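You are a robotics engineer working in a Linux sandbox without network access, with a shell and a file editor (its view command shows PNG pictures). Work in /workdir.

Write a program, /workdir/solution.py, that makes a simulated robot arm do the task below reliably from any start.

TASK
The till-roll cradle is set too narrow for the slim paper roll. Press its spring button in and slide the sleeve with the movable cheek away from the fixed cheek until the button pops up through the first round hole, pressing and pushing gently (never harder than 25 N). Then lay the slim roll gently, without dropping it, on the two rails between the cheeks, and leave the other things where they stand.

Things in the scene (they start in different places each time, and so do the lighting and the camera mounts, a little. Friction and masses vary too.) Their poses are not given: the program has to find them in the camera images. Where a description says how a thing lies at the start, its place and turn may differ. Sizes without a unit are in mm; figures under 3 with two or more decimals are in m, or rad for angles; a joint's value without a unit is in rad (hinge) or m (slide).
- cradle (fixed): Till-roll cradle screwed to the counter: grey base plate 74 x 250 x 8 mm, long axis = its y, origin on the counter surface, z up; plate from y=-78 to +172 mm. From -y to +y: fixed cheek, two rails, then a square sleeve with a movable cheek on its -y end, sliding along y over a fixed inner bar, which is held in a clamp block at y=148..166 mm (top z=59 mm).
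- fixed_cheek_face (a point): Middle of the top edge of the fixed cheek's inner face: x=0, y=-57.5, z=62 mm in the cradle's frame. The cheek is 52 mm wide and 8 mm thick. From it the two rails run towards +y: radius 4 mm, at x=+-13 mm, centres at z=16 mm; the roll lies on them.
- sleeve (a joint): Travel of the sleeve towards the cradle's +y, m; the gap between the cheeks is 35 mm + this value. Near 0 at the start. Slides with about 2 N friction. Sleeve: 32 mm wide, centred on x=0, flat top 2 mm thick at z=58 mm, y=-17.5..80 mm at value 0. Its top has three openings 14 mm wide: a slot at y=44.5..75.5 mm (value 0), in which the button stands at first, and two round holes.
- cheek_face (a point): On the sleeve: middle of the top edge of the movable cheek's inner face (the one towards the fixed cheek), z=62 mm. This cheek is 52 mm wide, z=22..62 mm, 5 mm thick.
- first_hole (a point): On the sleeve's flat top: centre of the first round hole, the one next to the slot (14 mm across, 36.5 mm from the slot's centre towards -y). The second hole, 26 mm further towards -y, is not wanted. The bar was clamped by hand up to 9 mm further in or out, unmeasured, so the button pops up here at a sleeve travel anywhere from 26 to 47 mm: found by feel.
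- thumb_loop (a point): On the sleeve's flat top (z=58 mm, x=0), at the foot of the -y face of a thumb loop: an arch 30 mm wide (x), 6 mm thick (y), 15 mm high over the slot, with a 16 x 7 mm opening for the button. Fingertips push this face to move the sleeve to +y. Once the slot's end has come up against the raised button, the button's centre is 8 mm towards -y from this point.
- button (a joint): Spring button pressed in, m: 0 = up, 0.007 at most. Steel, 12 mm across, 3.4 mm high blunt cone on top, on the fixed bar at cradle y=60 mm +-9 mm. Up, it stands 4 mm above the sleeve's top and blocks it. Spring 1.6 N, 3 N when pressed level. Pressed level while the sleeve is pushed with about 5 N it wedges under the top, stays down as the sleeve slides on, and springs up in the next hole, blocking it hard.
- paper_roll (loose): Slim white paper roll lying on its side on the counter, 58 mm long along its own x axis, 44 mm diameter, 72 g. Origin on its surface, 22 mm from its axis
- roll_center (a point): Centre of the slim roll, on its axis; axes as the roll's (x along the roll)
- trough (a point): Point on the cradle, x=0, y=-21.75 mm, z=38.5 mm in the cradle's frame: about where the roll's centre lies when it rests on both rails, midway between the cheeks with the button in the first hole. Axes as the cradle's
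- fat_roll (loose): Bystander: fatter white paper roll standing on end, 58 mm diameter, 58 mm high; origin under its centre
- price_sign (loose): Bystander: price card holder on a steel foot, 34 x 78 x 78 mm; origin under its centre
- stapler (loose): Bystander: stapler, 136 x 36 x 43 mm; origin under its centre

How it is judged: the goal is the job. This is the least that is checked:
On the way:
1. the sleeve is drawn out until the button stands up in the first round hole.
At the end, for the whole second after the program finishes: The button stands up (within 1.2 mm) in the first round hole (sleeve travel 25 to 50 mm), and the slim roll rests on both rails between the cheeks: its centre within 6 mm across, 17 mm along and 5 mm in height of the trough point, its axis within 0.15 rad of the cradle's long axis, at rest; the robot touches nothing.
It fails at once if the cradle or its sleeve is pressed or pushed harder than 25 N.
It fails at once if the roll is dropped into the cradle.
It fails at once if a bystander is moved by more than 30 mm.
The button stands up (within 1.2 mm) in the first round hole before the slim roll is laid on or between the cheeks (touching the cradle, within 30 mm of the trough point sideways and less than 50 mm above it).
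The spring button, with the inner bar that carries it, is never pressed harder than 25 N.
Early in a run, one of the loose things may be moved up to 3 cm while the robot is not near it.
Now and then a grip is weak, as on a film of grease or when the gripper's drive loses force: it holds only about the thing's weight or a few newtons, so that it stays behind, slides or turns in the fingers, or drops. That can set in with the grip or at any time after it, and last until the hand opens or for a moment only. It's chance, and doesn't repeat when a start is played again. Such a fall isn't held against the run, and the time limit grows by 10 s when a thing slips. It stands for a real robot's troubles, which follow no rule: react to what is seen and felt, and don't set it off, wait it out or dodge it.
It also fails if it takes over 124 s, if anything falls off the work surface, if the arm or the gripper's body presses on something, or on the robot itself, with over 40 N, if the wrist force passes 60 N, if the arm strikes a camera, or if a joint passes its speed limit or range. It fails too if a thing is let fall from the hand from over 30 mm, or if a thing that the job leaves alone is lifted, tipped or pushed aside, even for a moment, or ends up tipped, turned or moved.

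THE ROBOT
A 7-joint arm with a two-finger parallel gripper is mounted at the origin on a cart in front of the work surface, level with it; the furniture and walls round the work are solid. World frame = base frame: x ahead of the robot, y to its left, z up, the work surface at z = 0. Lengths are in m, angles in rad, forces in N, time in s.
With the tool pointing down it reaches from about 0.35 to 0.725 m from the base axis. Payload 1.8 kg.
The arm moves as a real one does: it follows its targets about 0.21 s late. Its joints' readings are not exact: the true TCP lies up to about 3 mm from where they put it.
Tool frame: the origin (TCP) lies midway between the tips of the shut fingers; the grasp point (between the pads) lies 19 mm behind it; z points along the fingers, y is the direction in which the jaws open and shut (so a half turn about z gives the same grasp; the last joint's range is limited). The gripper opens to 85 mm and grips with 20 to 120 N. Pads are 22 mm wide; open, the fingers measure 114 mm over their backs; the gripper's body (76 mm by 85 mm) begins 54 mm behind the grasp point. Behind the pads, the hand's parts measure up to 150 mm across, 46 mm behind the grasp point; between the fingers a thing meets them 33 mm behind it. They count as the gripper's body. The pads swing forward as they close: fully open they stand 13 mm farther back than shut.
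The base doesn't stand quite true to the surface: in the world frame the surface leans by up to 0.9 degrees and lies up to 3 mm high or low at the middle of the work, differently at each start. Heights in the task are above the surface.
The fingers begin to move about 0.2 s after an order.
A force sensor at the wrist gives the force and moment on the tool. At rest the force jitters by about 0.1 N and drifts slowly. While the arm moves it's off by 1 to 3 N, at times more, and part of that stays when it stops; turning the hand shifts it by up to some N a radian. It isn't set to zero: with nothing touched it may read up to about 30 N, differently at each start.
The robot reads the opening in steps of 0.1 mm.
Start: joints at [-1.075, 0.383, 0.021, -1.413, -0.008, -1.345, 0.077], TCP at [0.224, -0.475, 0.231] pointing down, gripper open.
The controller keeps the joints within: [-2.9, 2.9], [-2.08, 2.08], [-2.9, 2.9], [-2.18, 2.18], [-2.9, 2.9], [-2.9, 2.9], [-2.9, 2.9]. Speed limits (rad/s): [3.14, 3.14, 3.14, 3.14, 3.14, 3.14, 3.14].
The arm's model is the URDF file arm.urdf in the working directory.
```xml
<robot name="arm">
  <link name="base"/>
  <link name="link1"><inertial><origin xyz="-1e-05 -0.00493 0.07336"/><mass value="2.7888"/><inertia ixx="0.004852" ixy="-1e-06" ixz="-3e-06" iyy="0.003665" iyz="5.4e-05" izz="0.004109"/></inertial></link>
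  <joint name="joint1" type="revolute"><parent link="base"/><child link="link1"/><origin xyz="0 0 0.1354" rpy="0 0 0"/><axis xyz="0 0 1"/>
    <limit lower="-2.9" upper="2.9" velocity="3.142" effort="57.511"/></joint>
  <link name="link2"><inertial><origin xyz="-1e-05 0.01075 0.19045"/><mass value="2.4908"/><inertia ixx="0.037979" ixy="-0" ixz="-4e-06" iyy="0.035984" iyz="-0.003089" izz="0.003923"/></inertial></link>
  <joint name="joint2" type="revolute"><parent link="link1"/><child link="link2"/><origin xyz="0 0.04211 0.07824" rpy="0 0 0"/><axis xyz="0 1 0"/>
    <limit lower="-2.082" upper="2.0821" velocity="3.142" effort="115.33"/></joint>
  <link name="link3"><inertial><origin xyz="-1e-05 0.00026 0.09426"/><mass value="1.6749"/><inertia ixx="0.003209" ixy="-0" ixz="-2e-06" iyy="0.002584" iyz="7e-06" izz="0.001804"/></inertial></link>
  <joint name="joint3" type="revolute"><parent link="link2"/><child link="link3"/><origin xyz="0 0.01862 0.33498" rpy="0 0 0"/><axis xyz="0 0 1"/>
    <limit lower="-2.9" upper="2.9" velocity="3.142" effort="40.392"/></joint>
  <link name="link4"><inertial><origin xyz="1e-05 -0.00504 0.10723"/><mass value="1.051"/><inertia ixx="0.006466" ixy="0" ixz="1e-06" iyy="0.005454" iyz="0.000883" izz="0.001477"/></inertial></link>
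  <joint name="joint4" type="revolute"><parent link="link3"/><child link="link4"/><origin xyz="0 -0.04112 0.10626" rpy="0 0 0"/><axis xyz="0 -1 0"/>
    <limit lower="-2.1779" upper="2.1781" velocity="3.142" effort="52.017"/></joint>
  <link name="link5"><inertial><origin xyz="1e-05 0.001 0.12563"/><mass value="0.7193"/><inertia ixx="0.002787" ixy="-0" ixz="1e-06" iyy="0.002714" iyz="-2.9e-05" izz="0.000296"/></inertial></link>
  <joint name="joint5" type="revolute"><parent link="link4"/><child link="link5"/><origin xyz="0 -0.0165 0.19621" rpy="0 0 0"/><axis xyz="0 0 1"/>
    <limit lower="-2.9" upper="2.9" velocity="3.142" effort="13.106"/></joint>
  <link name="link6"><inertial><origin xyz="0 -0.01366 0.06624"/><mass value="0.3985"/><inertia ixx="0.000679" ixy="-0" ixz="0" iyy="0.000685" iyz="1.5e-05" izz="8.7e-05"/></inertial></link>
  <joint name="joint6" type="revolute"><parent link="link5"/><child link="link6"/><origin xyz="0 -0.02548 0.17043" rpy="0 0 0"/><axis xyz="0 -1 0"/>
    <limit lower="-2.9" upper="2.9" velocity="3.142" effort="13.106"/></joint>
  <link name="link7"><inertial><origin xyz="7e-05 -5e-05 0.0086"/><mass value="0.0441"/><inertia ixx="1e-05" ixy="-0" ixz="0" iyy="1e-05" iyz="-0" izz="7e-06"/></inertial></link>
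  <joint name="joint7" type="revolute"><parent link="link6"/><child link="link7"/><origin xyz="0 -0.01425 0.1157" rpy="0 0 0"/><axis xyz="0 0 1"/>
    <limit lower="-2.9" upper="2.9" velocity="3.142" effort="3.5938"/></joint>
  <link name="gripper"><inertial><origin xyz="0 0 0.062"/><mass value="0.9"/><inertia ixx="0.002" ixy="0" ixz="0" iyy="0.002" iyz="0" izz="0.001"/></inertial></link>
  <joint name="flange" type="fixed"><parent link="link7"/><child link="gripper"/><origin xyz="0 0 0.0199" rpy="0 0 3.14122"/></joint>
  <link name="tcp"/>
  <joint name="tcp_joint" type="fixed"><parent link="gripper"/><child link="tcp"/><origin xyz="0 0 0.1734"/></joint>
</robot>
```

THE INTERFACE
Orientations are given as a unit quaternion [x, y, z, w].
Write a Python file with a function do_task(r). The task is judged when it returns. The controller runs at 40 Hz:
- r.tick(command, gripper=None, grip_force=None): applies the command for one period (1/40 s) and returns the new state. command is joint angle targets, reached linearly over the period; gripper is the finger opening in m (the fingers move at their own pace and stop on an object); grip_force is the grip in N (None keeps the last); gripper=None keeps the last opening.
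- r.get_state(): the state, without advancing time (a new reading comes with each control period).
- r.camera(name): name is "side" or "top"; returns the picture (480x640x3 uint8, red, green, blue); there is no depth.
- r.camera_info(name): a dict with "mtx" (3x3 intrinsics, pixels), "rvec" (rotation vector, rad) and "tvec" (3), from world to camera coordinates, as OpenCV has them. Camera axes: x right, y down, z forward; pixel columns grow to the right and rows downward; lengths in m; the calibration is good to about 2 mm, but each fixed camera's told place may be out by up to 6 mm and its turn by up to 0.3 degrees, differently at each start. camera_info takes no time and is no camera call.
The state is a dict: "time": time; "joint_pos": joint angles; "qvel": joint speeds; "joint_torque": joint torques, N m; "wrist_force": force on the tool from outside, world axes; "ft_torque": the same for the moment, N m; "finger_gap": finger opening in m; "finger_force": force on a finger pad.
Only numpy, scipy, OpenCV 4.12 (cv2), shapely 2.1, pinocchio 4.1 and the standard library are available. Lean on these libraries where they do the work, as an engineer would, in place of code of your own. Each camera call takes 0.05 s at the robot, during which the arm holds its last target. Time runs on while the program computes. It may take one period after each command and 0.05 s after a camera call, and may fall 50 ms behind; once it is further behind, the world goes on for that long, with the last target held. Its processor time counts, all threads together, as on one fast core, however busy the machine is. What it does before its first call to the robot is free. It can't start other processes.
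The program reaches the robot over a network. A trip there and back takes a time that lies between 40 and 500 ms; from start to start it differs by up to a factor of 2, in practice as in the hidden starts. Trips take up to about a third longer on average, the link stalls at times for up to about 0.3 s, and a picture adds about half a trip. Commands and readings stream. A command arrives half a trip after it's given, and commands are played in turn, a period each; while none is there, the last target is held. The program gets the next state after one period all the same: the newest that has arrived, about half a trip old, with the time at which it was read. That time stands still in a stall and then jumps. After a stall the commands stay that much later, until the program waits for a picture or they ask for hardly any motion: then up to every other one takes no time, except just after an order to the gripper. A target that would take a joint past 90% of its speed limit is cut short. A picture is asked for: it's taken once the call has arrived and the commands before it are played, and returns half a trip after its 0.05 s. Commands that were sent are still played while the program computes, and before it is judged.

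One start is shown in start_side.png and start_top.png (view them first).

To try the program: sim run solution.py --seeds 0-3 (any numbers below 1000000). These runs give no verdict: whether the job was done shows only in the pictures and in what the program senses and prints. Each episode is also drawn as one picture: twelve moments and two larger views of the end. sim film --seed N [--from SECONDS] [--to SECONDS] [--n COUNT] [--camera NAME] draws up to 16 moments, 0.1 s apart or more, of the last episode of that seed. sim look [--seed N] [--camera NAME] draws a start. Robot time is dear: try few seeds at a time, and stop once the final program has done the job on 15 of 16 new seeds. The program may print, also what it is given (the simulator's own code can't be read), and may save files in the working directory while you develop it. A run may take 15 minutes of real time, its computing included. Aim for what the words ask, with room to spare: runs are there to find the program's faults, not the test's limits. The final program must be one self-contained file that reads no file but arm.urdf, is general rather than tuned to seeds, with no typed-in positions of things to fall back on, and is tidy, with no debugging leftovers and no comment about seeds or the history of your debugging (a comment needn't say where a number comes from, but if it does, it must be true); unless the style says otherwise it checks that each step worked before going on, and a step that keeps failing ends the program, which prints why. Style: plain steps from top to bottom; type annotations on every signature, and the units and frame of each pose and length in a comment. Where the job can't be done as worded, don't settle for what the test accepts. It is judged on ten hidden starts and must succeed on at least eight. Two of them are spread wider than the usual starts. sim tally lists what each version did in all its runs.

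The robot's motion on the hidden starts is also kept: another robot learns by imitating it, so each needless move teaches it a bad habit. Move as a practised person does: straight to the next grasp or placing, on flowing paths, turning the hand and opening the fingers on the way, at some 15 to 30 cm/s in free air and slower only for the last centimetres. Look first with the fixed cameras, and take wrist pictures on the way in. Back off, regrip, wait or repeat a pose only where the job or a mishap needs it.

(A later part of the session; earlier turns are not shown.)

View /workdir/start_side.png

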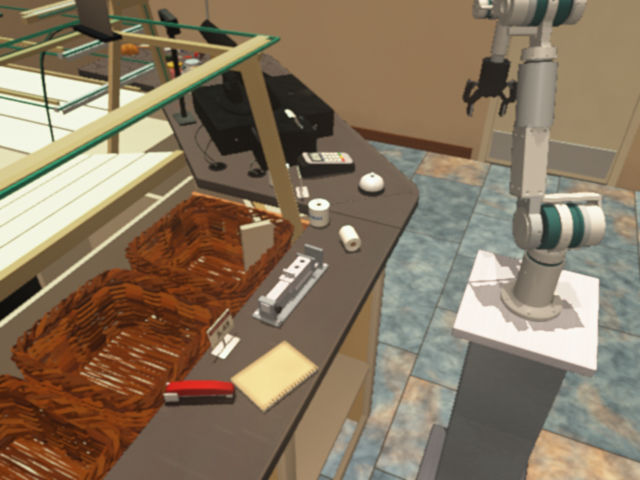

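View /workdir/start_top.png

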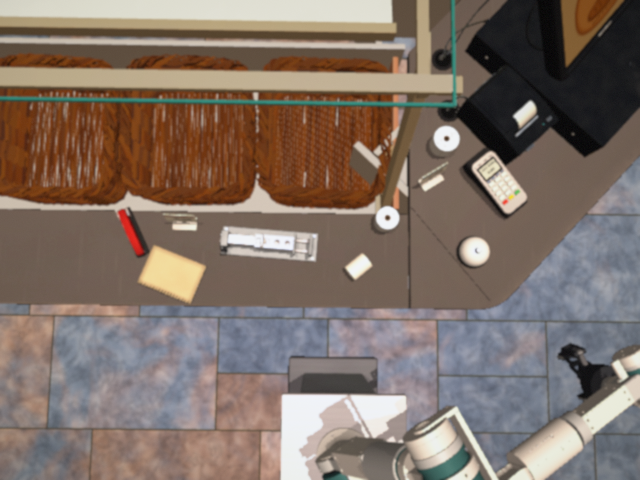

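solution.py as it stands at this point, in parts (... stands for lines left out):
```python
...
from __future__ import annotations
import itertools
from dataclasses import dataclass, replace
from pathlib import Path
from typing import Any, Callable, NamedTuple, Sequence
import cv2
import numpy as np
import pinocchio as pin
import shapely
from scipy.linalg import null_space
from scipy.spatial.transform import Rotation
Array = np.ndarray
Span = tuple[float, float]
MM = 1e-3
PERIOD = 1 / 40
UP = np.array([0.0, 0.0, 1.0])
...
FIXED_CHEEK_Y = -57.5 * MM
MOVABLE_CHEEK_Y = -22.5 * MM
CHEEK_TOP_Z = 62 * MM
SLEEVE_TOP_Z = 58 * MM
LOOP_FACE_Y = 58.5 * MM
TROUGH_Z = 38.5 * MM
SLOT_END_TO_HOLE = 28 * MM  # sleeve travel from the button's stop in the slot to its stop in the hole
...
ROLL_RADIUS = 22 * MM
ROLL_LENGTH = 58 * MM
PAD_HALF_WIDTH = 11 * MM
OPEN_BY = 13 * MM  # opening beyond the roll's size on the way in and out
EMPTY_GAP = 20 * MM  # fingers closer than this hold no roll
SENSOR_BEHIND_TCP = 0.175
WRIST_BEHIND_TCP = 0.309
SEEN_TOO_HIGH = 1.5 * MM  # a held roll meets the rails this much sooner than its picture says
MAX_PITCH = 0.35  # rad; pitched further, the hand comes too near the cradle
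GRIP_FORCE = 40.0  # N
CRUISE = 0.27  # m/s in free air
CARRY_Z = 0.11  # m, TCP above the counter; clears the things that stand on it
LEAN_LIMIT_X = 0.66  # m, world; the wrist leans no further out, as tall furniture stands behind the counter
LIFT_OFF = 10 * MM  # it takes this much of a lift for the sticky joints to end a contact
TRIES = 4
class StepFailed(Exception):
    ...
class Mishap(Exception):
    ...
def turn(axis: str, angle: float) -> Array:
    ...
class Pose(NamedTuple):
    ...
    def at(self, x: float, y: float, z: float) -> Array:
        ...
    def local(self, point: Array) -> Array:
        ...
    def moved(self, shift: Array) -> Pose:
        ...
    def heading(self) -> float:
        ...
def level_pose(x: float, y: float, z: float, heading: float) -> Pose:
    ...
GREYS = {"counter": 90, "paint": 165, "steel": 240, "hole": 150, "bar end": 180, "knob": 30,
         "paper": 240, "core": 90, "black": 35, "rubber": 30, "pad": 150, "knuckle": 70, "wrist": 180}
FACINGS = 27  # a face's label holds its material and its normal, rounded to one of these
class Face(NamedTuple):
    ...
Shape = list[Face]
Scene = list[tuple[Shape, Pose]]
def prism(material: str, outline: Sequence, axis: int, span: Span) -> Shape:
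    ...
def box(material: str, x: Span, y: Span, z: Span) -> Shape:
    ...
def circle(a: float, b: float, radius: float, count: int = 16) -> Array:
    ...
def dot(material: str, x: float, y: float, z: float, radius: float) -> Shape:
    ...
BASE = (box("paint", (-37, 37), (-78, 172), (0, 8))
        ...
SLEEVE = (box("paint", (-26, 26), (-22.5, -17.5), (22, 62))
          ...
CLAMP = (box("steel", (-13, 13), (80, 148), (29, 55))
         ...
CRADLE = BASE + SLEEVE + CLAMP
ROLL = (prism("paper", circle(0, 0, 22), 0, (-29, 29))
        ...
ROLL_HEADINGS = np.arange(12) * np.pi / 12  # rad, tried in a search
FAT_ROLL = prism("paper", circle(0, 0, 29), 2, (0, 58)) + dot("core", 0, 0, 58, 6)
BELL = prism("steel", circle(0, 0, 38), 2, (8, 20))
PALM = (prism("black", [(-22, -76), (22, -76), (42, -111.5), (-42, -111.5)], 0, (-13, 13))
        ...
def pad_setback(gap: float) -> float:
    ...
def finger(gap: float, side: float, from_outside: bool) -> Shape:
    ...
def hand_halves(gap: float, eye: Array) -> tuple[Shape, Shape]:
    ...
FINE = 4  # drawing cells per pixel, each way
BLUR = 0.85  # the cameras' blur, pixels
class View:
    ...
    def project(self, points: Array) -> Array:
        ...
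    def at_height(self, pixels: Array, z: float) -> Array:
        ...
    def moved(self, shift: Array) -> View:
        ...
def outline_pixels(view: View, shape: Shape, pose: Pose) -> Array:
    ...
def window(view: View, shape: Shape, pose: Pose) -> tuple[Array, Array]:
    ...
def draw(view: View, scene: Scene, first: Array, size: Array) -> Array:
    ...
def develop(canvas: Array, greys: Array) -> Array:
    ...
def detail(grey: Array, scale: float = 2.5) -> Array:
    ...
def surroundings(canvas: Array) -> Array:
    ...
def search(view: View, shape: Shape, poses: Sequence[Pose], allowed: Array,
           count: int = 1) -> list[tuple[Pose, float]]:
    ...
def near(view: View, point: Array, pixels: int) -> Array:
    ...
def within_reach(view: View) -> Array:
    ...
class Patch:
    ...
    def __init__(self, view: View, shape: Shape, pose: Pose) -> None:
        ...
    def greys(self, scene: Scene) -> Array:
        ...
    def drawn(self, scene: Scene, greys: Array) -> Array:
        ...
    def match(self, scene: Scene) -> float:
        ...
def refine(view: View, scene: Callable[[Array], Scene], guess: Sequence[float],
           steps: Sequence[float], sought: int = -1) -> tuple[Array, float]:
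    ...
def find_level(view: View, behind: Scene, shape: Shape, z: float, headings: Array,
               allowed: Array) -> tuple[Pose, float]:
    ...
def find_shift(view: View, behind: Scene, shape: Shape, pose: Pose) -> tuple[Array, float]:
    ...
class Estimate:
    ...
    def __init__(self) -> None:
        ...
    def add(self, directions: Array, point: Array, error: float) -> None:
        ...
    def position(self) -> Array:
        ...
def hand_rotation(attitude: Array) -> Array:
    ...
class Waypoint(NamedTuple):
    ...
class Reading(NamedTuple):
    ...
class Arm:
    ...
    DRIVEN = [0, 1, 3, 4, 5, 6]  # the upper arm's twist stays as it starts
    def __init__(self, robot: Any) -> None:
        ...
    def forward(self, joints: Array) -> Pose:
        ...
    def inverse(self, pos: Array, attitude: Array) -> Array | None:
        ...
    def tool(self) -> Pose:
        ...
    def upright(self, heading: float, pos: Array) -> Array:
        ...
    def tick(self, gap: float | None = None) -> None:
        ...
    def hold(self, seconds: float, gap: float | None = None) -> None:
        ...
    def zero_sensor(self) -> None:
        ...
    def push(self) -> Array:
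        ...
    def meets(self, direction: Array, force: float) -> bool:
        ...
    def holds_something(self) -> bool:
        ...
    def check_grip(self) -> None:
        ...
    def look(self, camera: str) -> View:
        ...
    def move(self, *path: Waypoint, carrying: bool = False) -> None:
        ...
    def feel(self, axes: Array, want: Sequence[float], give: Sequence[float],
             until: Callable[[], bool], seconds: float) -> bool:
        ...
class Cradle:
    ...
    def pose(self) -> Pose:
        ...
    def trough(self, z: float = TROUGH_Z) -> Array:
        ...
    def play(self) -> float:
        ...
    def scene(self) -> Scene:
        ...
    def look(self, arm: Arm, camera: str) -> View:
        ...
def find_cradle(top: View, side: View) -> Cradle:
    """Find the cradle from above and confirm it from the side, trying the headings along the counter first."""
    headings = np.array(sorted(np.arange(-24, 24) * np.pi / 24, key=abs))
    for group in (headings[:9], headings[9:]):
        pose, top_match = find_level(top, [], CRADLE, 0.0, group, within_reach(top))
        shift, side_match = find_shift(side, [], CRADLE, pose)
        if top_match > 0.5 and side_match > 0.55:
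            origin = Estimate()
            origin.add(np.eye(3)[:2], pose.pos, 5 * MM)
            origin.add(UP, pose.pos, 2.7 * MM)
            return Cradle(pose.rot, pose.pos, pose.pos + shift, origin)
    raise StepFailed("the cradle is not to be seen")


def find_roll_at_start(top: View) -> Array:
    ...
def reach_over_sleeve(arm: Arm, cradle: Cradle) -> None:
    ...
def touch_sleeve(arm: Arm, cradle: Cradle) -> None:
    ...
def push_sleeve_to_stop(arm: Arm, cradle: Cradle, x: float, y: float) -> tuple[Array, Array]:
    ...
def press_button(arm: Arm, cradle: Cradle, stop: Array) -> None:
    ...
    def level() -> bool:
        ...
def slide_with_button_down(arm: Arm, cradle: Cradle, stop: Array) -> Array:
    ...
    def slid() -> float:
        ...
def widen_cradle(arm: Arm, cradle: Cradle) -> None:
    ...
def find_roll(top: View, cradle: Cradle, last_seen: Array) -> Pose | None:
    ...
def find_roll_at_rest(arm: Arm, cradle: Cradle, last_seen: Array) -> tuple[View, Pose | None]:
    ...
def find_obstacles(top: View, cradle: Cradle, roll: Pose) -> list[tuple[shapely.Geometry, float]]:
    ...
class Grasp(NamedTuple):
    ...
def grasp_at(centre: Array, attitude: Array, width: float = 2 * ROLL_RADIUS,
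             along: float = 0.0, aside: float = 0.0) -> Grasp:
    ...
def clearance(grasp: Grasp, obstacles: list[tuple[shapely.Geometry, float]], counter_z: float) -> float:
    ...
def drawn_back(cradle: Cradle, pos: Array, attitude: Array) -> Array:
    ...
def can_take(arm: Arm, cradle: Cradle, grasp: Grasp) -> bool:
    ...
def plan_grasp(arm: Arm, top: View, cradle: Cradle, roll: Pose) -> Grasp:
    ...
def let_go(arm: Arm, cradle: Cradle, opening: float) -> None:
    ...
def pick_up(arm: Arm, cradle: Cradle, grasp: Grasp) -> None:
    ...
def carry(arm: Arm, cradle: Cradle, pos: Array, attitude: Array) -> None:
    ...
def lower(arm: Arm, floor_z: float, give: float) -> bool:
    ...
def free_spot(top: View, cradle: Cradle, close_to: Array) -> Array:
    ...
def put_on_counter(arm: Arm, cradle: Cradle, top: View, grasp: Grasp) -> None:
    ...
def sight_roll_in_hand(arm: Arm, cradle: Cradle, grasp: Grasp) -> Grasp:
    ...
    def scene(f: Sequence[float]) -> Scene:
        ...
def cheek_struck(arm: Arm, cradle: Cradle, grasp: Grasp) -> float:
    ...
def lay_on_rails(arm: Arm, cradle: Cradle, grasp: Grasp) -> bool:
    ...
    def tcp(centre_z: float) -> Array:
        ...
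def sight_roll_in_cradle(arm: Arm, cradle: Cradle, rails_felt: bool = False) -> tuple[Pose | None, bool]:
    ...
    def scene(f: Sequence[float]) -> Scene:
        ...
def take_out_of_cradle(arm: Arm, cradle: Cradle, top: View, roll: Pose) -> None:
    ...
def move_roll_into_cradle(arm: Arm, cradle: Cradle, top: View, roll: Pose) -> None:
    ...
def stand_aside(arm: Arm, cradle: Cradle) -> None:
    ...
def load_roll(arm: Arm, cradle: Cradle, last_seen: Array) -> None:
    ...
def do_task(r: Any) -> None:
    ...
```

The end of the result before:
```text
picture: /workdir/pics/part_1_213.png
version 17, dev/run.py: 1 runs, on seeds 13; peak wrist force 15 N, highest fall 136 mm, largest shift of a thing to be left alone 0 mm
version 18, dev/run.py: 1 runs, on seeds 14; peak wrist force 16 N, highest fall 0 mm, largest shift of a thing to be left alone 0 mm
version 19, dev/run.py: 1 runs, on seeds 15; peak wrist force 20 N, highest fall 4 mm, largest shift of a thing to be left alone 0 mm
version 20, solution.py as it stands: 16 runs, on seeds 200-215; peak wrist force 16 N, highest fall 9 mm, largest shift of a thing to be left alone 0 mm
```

```bash
cd /workdir && sim film --seed 213 --from 26 --to 72 --n 16 --camera top; sim film --seed 213 --from 32 --to 40 --n 16 --camera side; python -c "
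import cv2
for f in ['pics/part_1_213.png']: print(cv2.imread(f).shape)"; ls -t pics | head -4
```

```text
picture: /workdir/pics/part_2_213.png
picture: /workdir/pics/part_3_213.png
(900, 1200, 3)
part_3_213.png
part_2_213.png
part_1_213.png
film_58_215.png
```

View /workdir/pics/part_2_213.png

View /workdir/pics/part_3_213.png

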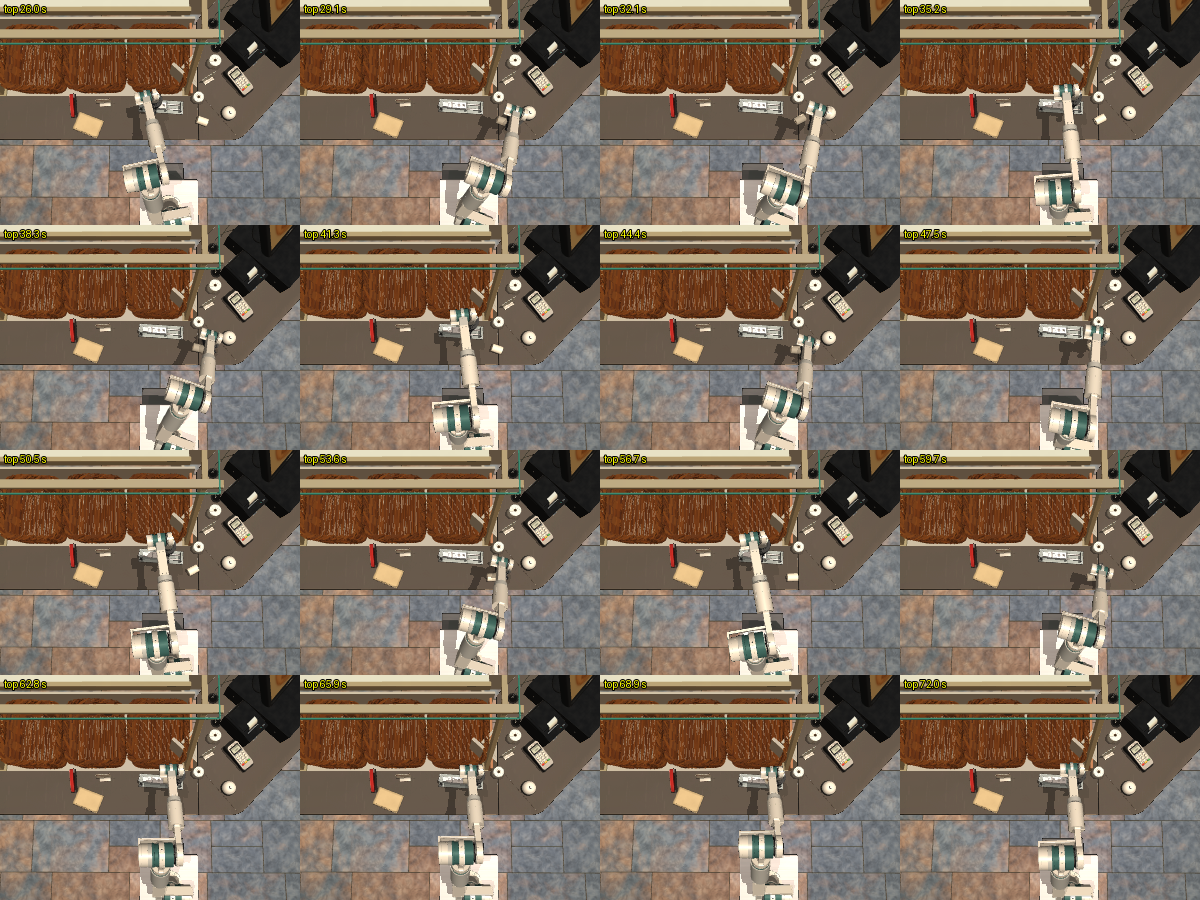

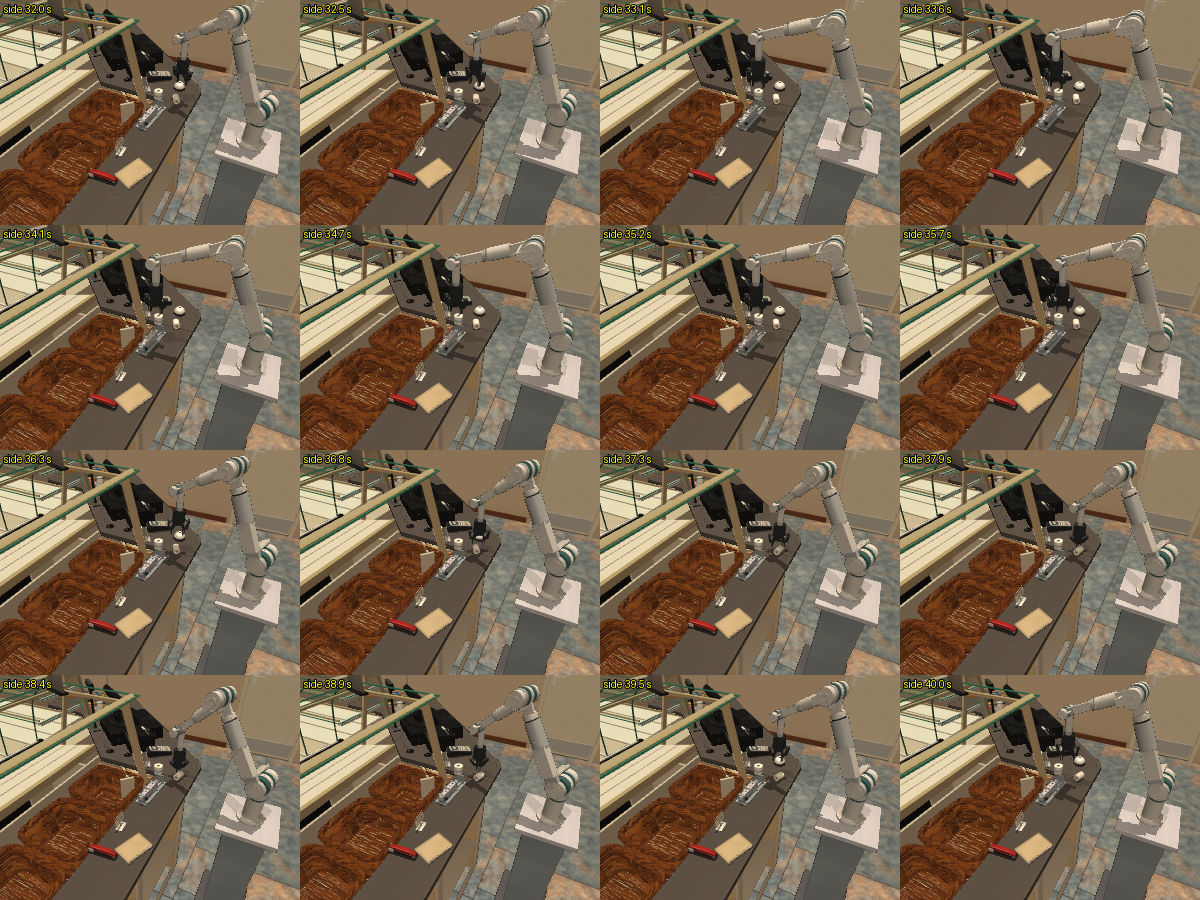

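```bash
cd /workdir && cat dev/cap.py; sed -n 1,40p dev/t2.py; cat > dev/cap1.py <<'E'
import pickle,os
def do_task(r):
    d={n:(r.camera(n),r.camera_info(n)) for n in ('top','side')}
    k=0
    while os.path.exists(f'/workdir/data/one{k}.pkl'): k+=1
    pickle.dump(d,open(f'/workdir/data/one{k}.pkl','wb')); print(k)
E
sim run dev/cap1.py --seeds 213
```

```text
import numpy as np, pickle, time, os
def do_task(r):
    s=r.get_state()
    d={'s':s}
    for n in ('top','side'):
        t=r.get_state()['time']
        d[n]=r.camera(n); d[n+'_info']=r.camera_info(n)
        print(n, r.get_state()['time']-t)
    d['top2']=r.camera('top')
    k=0
    while os.path.exists(f'/workdir/data/cap{k}.pkl'): k+=1
    pickle.dump(d,open(f'/workdir/data/cap{k}.pkl','wb'))
    print(k, s, d['top_info'], d['side_info'])
import sys; sys.path.insert(0,'.'); sys.path.insert(0,'dev')
from solution import *; import solution as S, pickle,time
cv2.setNumThreads(1); np.set_printoptions(suppress=True,linewidth=200)
def mk(img,info):
    R=cv2.Rodrigues(info['rvec'])[0]; return View(img.mean(axis=2,dtype=np.float32),info['mtx'],R,-R.T@info['tvec'])
caps=[pickle.load(open(f'data/cap{k}.pkl','rb')) for k in range(14)]
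V=[(k,mk(d['top'],d['top_info'])) for k,d in enumerate(caps)]+[(97+i,mk(cv2.imread(f'pics/look_{i}.png'),caps[0]['top_info'])) for i in range(3,51)]
if __name__=='__main__':
  for k,v in V:
    H=np.arange(-np.pi,np.pi,np.pi/24); al=within_reach(v); mid=v.at_height(np.argwhere(al).mean(0)[::-1],0)
    s=search(v,CRADLE,[level_pose(*mid,h) for h in H],al,2)
    t=time.process_time(); c,m=find_level(v,[],CRADLE,0,H); t1=time.process_time()
    r,m2=find_level(v,[],ROLL,.022,np.arange(0,np.pi,np.pi/12)); t2=time.process_time()
    f=search(v,FAT_ROLL,[level_pose(*r.pos[:2],0,0)],near(v,r.pos,60),2)
    out=''
    if k<14:
        sh,m3=find_shift(mk(caps[k]['side'],caps[k]['side_info']),[],CRADLE,c); out=f'{np.round(sh*1e3,1)} {m3:.2f} {time.process_time()-t2:.2f}'
    print(k,'%.2f/%.2f'%(s[0][1],s[1][1]),np.round([*c.pos[:2],c.heading()],3),'%.2f'%m,'roll',np.round([*r.pos[:2],r.heading()],3),'%.2f'%m2,'fat %.2f %.3f / %.2f %.3f'%(f[0][1],np.linalg.norm((f[0][0].pos-r.pos)[:2]),f[1][1],np.linalg.norm((f[1][0].pos-r.pos)[:2])),'t %.2f %.2f'%(t1-t,t2-t1),out)
seed 213: ran (3.03 s)
  peaks (forces smoothed over 0.04 s; joint_speed as a share of its limit): {'wrist_N': 0.24, 'joint_speed': 0.01}
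  printed:
    0
1 run
```

```bash
cd /workdir && cat > dev/t11.py <<'E'
import sys; sys.path.insert(0,'.'); sys.path.insert(0,'dev')
from t2 import *
d=pickle.load(open('data/one0.pkl','rb')); top,side=mk(*d['top']),mk(*d['side'])
H=np.array(sorted(np.arange(-24, 24) * np.pi / 24, key=abs))[:9]
al=within_reach(top); mid=top.at_height(np.argwhere(al).mean(0)[::-1],0)
for rough,sc in search(top,CRADLE,[level_pose(*mid,h) for h in H],al,5):
    f,m=refine(top,lambda f:[(CRADLE,level_pose(f[0],f[1],0,f[2]))],[*rough.pos[:2],rough.heading()],[MM,MM,.02])
    print(rough.pos.round(4),round(rough.heading(),2),round(sc,2),f.round(4),round(m,2), find_shift(side,[],CRADLE,level_pose(f[0],f[1],0,f[2])))
c=find_cradle(top,side); print(c.in_top,c.in_side,c.pose().heading())
rp,m=find_level(top, [], ROLL, ROLL_RADIUS, ROLL_HEADINGS, within_reach(top)); print(rp.pos,rp.heading(),m)
out=[]
for v,im,p in ((top,d['top'][0],c.in_top),(side,d['side'][0],c.in_side)):
    ctr=v.project(c.pose().at(0,-.02,0)).astype(int); a=ctr-(100,70)
    crop=cv2.resize(im[a[1]:a[1]+140,a[0]:a[0]+200,::-1],None,fx=5,fy=5,interpolation=cv2.INTER_CUBIC); o=crop.copy()
    for sh,po in ((CRADLE,Pose(p,c.rot)),(ROLL,rp)):
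        for f in sh:
            if (po.local(v.eye)-f.corners[0])@f.normal>0:
                px=(v.project(f.corners@po.rot.T+po.pos)-a+.5)*5-.5; cv2.polylines(o,[px.astype(np.int32)],True,(0,0,255),1)
    out.append(np.hstack([crop,o]))
cv2.imwrite('pics/z.png',np.vstack(out))
E
python dev/t11.py
```

View /workdir/pics/z.png

```text
[ 0.5612 -0.004   0.    ] 0.0 0.42 [ 0.5609 -0.003  -0.0044] 0.42 (array([-0.01113097, -0.00628367,  0.00133026]), 0.5799870538743173)
[ 0.5481 -0.0326  0.    ] -0.13 0.34 [ 0.5487 -0.0308 -0.0668] 0.48 (array([ 0.00160898,  0.00878709, -0.00968852]), 0.8088108720923197)
[ 0.543  -0.0848  0.    ] -0.13 0.34 [ 0.5431 -0.0847 -0.1232] 0.17 (array([-0.0007225 ,  0.00678508, -0.00891692]), 0.2749606465637667)
[0.5584 0.0274 0.    ] 0.0 0.32 [ 0.5528  0.0269 -0.0608] 0.61 (array([-0.01529316, -0.02022205,  0.01483005]), 0.7981094825813627)
[ 0.3315 -0.2261  0.    ] 0.0 0.3 [ 0.3303 -0.2214 -0.0099] 0.37 (array([-0.0181658 ,  0.00001427, -0.00518215]), 0.3749236284147728)
[0.55283959 0.02690167 0.        ] [0.53754642 0.00667962 0.01483005] -0.060808335769886125
[ 0.47547337 -0.16595367  0.022     ] 1.2221668570856012 0.9270826588659696
```

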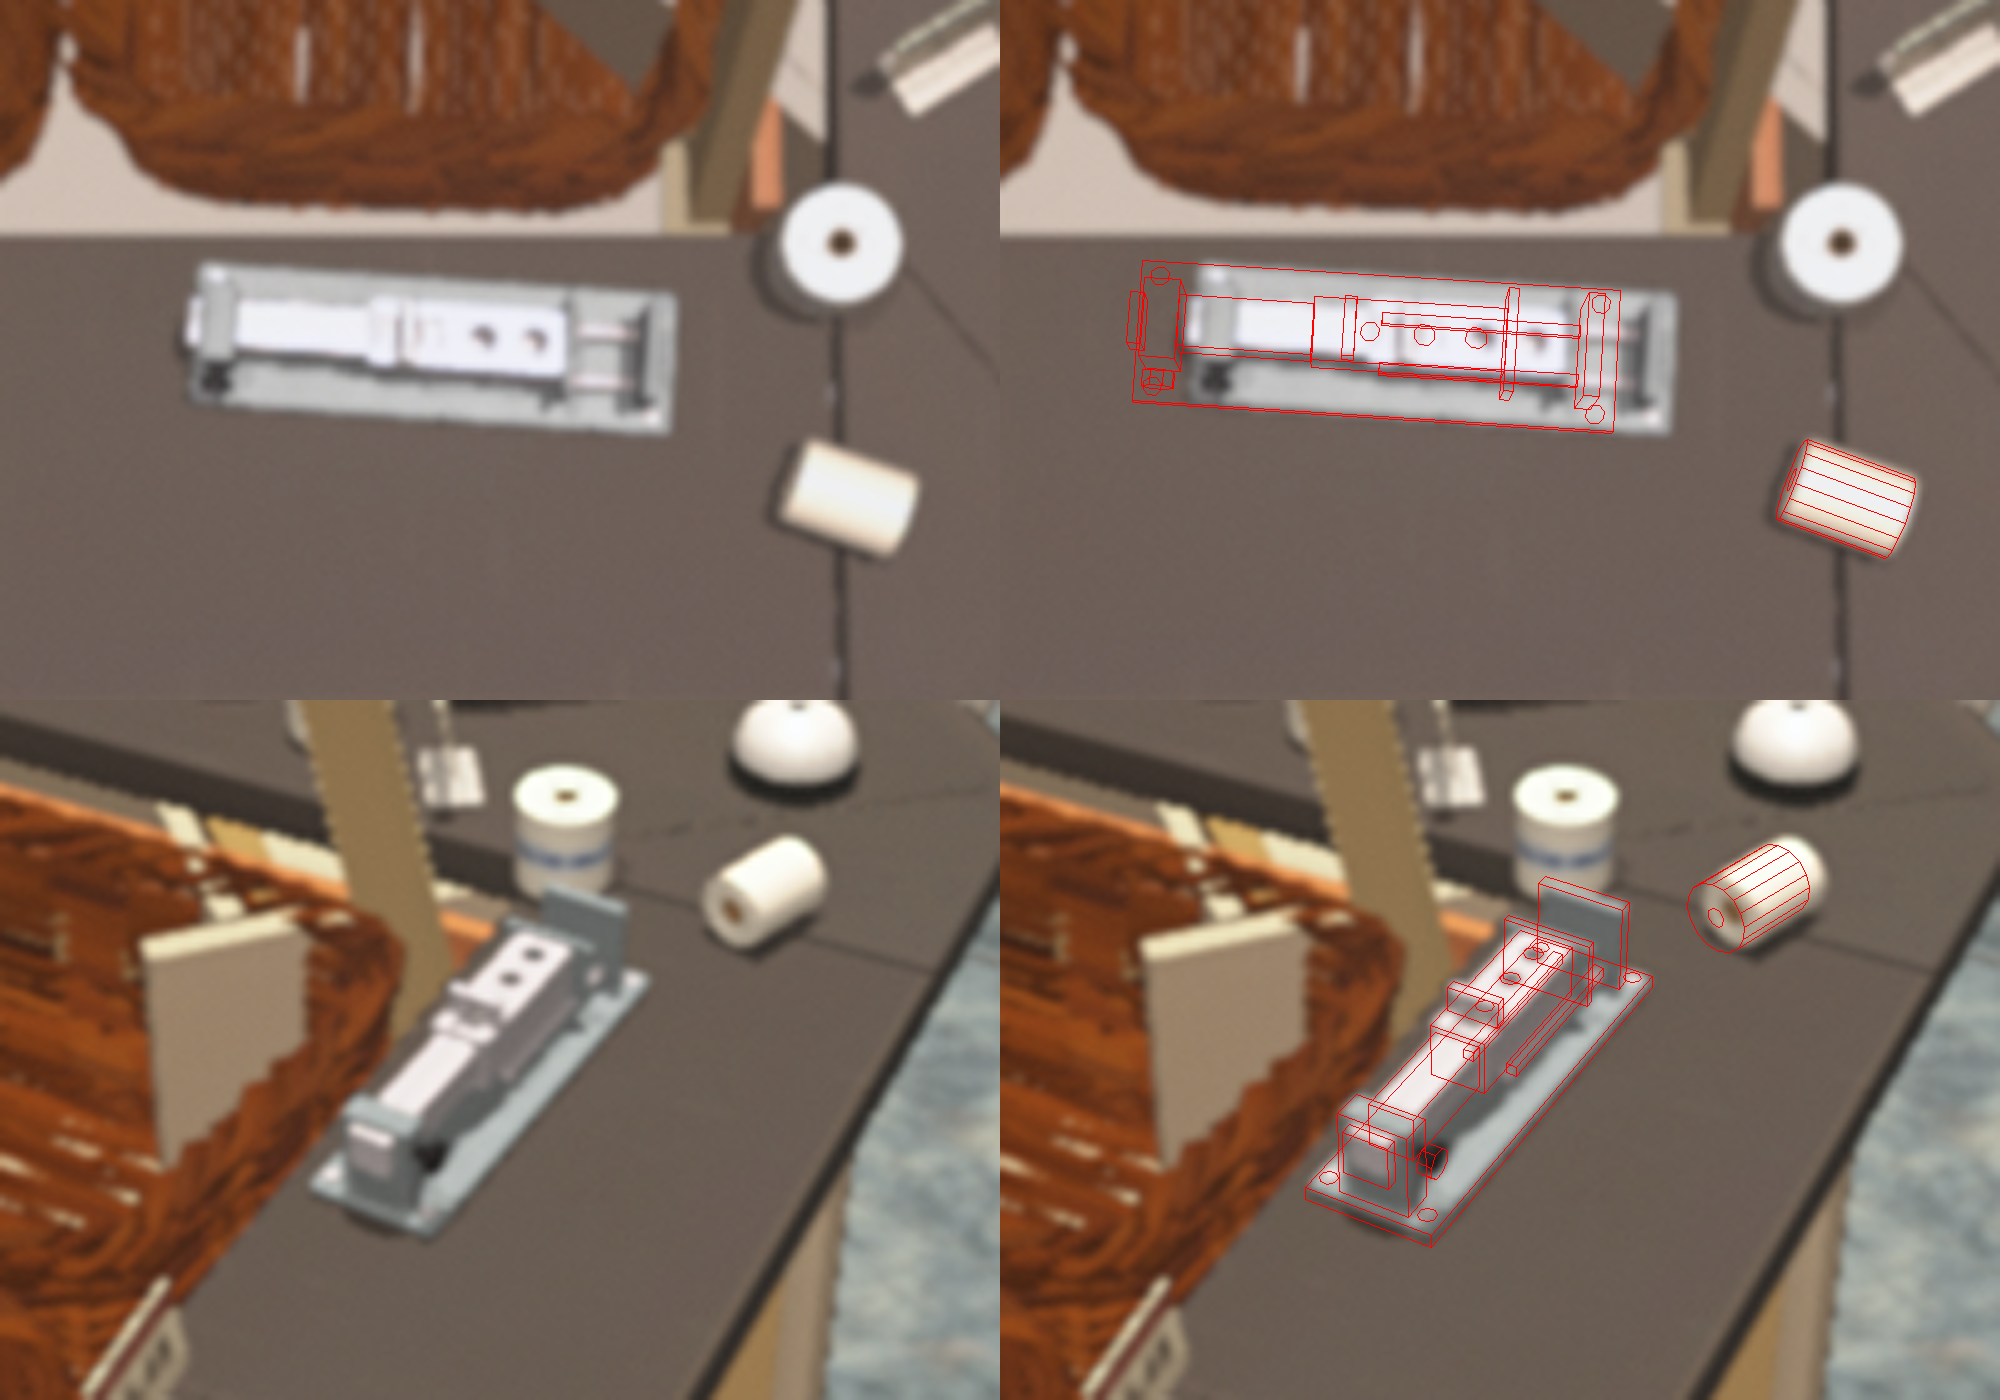

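```bash
cd /workdir && cat > dev/t12.py <<'E'
import sys; sys.path.insert(0,'.'); sys.path.insert(0,'dev')
from t2 import *
from multiprocessing import Pool
import glob
d=pickle.load(open('data/one0.pkl','rb')); V.append((213,mk(*d['top'])))
def job(i):
    k,v=V[i]; al=within_reach(v); res={}
    ref,m=find_level(v,[],CRADLE,0,np.arange(-25,26)*.021,al)
    for step in (np.pi/24,np.pi/48,np.pi/72):
        for ph in (0.5,0.4,-0.4,0.25):
            n=int(.5/step); H=(np.arange(-n,n+1)+ph)*step+(ref.heading()+step/2)%step-step/2
            t=time.process_time(); c,mm=find_level(v,[],CRADLE,0,H,al); t=time.process_time()-t
            res.setdefault(round(step,3),[]).append((np.linalg.norm(c.pos-ref.pos)*1e3,mm,t))
    return k,ref,m,res
with Pool(4) as p: R=p.map(job,range(len(V)))
print('heading range',min(r[1].heading() for r in R),max(r[1].heading() for r in R),'ref match min',sorted((round(r[2],2),r[0]) for r in R)[:6])
for st in R[0][3]:
    a=np.array([r[3][st] for r in R]); print(st,'bad',(a[...,0]>1.5).sum(),'of',a[...,0].size,'t',a[...,2].mean().round(2),[(R[i][0],a[i,j,0].round(1),a[i,j,1].round(2)) for i,j in np.argwhere(a[...,0]>1.5)])
for f in sorted(glob.glob('data/run*.pkl')):
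    try: c=pickle.load(open(f,'rb'))[2]; print(f,(np.linalg.norm(c['in_side']-c['in_top'])*1e3).round(1),((c['pos']-c['in_top'])*1e3).round(1))
    except Exception as e: pass
E
python dev/t12.py
```

```text
heading range -0.21840174840582413 0.22972183720729014 ref match min [(0.67, 102), (0.72, 146), (0.73, 117), (0.76, 108), (0.77, 7), (0.77, 11)]
0.131 bad 2 of 252 t 0.23 [(113, np.float64(2.0), np.float64(0.65)), (135, np.float64(3.2), np.float64(0.46))]
0.065 bad 0 of 252 t 0.42 []
0.044 bad 0 of 252 t 0.62 []
data/run0.pkl 7.0 [-5.  -4.1 -1. ]
data/run1.pkl 17.3 [ 7.7  0.3 -4.4]
data/run10.pkl 0.7 [-0.2 -3.1 -1.8]
data/run11.pkl 6.3 [ 4.3 -9.9 -1.4]
data/run12.pkl 1.0 [-3.6 -2.5  0.3]
data/run13.pkl 2.7 [-0.4  3.2 -2.6]
data/run14.pkl 2.7 [-0.5  3.1 -2.6]
data/run15.pkl 2.7 [-0.6  3.2 -2.6]
data/run16.pkl 12.3 [-7.1 -4.  -1.6]
data/run17.pkl 4.8 [-0.2 -5.   0.6]
data/run18.pkl 1.1 [-1.8 -5.8 -0.3]
data/run19.pkl 8.0 [-4.8 -3.9 -0.7]
data/run2.pkl 4.8 [-3.9  2.6  1. ]
data/run20.pkl 4.6 [ 0.8 -7.9 -1.6]
data/run21.pkl 3.8 [ 1.4 -6.6 -2.2]
data/run3.pkl 8.9 [-5.5 -2.7  2.6]
data/run4.pkl 6.1 [ 4.4 -2.2  1.7]
data/run5.pkl 2.2 [-1.2  2.   1.5]
data/run6.pkl 2.7 [-0.6  3.4 -2.7]
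data/run7.pkl 17.3 [ 7.9 -0.5 -4.6]
data/run8.pkl 7.1 [0.7 4.5 1.9]
data/run9.pkl 2.6 [ 3.4 -5.7  0.2]
```

```bash
cd /workdir && python - <<'E'
s=open('solution.py').read()
a='''    headings = np.array(sorted(np.arange(-24, 24) * np.pi / 24, key=abs))
    for group in (headings[:9], headings[9:]):
        pose, top_match = find_level(top, [], CRADLE, 0.0, group, within_reach(top))
'''
b='''    headings = np.array(sorted(np.arange(-48, 48) * np.pi / 48, key=abs))  # rad
    for group in (headings[:15], headings[15:]):
        rough, _ = find_level(top, [], CRADLE, 0.0, group, within_reach(top))
        # So long a thing fits passably when slid along itself; at the exact heading the true place stands out.
        pose, top_match = find_level(top, [], CRADLE, 0.0, np.array([rough.heading()]), near(top, rough.pos, 40))
'''
assert a in s
open('solution.py','w').write(s.replace(a,b))
E
cat > dev/t13.py <<'E'
import sys; sys.path.insert(0,'.'); sys.path.insert(0,'dev')
from t2 import *
from multiprocessing import Pool
d=pickle.load(open('data/one0.pkl','rb')); top,side=mk(*d['top']),mk(*d['side']); V.append((213,top))
t=time.process_time(); c=find_cradle(top,side); print('213',c.in_top,c.in_side,time.process_time()-t)
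rough,m=find_level(top,[],CRADLE,0,np.arange(-4,5)*np.pi/24,within_reach(top)); p,m2=find_level(top, [], CRADLE, 0.0, np.array([rough.heading()]), near(top, rough.pos, 40)); print('old grid + second search',rough.pos,m,p.pos,m2)
def job(i):
    k,v=V[i]; al=within_reach(v); res=[]
    ref,m=find_level(v,[],CRADLE,0,np.arange(-25,26)*.021,al)
    step=np.pi/48
    for ph in (0.5,0.45,-0.45,0.3,-.3,0):
        H=(np.arange(-7,8)+ph)*step+(ref.heading()+step/2)%step-step/2
        r,_=find_level(v,[],CRADLE,0,H,al); c,mm=find_level(v,[],CRADLE,0,np.array([r.heading()]),near(v,r.pos,40))
        res.append((np.linalg.norm(c.pos-ref.pos)*1e3,abs(c.heading()-ref.heading()),mm))
    # margin of the true place over the runner-up at the exact heading
    s=search(v,CRADLE,[ref],near(v,ref.pos,40),2)
    return k,np.array(res),s[0][1],s[1][1],np.linalg.norm(s[0][0].pos-ref.pos)*1e3,ref
with Pool(4) as p: R=p.map(job,range(len(V)))
a=np.array([r[1] for r in R]); print('max err mm',a[...,0].max(),'heading',a[...,1].max(),'min match',a[...,2].min())
print('least margins',sorted((round(r[2]-r[3],2),round(r[2],2),r[0]) for r in R)[:5],'rough err',max(r[4] for r in R))
out=[]
for r in R:
  if r[0] in (102,146,108,213):
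    v=dict(V)[r[0]]; po=r[5]; a=v.project(po.at(0,.047,0)).astype(int)-(70,30)
    crop=cv2.cvtColor(cv2.resize(v.grey[a[1]:a[1]+60,a[0]:a[0]+140].astype(np.uint8),None,fx=5,fy=5,interpolation=cv2.INTER_CUBIC),cv2.COLOR_GRAY2BGR); o=crop.copy()
    for f in CRADLE:
        if (po.local(v.eye)-f.corners[0])@f.normal>0: cv2.polylines(o,[((v.project(f.corners@po.rot.T+po.pos)-a+.5)*5-.5).astype(np.int32)],True,(0,0,255),1)
    out.append(np.hstack([crop,o]))
cv2.imwrite('pics/z.png',np.vstack(out))
E
python dev/t13.py
```

View /workdir/pics/z.png

```text
213 [ 0.55088824 -0.00210681  0.        ] [ 0.54390436 -0.00759243  0.00270883] 0.5026603140000001
old grid + second search [0.55283959 0.02690167 0.        ] 0.60501687778753 [ 0.55087993 -0.00208564  0.        ] 0.8614020863721342
max err mm 1.9422124278892987 heading 0.0026819043772399118 min match 0.6806496817644028
least margins [(0.19, 0.61, 101), (0.19, 0.65, 102), (0.2, 0.68, 113), (0.21, 0.64, 120), (0.21, 0.67, 146)] rough err 3.704539500940824
```

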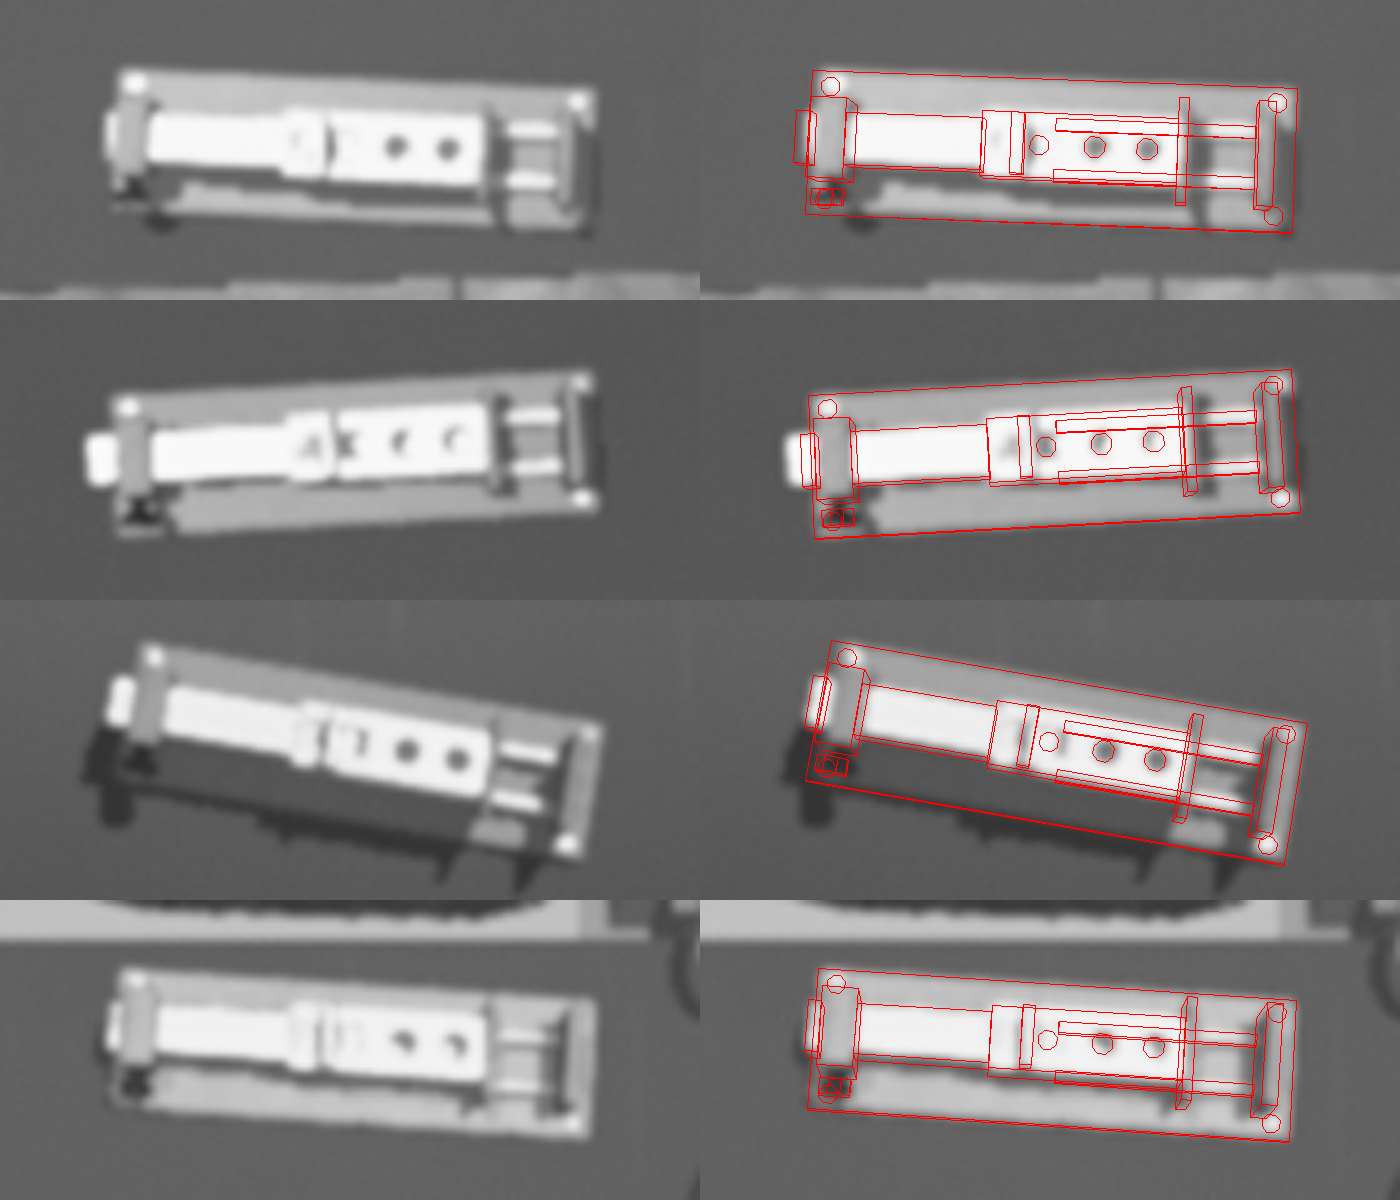

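```bash
cd /workdir && python - <<'E'
s=open('solution.py').read()
a='''        if top_match > 0.5 and side_match > 0.55:
'''
b='''        cameras_agree = np.linalg.norm(shift) < 25 * MM
        if top_match > 0.5 and side_match > 0.55 and cameras_agree:
'''
assert a in s
open('solution.py','w').write(s.replace(a,b))
E
cat > dev/t14.py <<'E'
import sys; sys.path.insert(0,'.'); sys.path.insert(0,'dev')
from t2 import *
from multiprocessing import Pool
def job(i):
    k,v=V[i]; c,m=find_level(v,[],CRADLE,0,np.arange(-7,8)*np.pi/48,within_reach(v))
    r,m=find_level(v, [], ROLL, ROLL_RADIUS, ROLL_HEADINGS, within_reach(v))
    ms=[]
    for ph in (.25,.5,.75):
        r2,m2=find_level(v, [], ROLL, ROLL_RADIUS, ROLL_HEADINGS+ph*np.pi/12, within_reach(v)); ms.append(np.linalg.norm(r2.pos-r.pos))
    return [*c.pos[:2],c.heading(),*r.pos[:2],*c.local(r.pos)[:2],m,max(ms)]
with Pool(4) as p: a=np.array(p.map(job,range(len(V))))
print('cx cy ch rx ry lx ly match gridsens'); print(a.min(0).round(3)); print(a.max(0).round(3))
for k in range(14):
    c=find_cradle(V[k][1],mk(caps[k]['side'],caps[k]['side_info'])); print(k,round(np.linalg.norm(c.in_side-c.in_top)*1e3,1),end='; ')
E
python dev/t14.py
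```

```text
cx cy ch rx ry lx ly match gridsens
[ 0.426 -0.055 -0.218  0.408 -0.304 -0.149 -0.449  0.847  0.   ]
[ 0.586  0.216  0.23   0.635 -0.037  0.188 -0.14   0.988  0.002]
0 8.9; 1 6.1; 2 7.0; 3 2.7; 4 6.2; 5 0.8; 6 2.2; 7 12.4; 8 1.2; 9 5.7; 10 4.8; 11 17.2; 12 1.2; 13 8.1;
```

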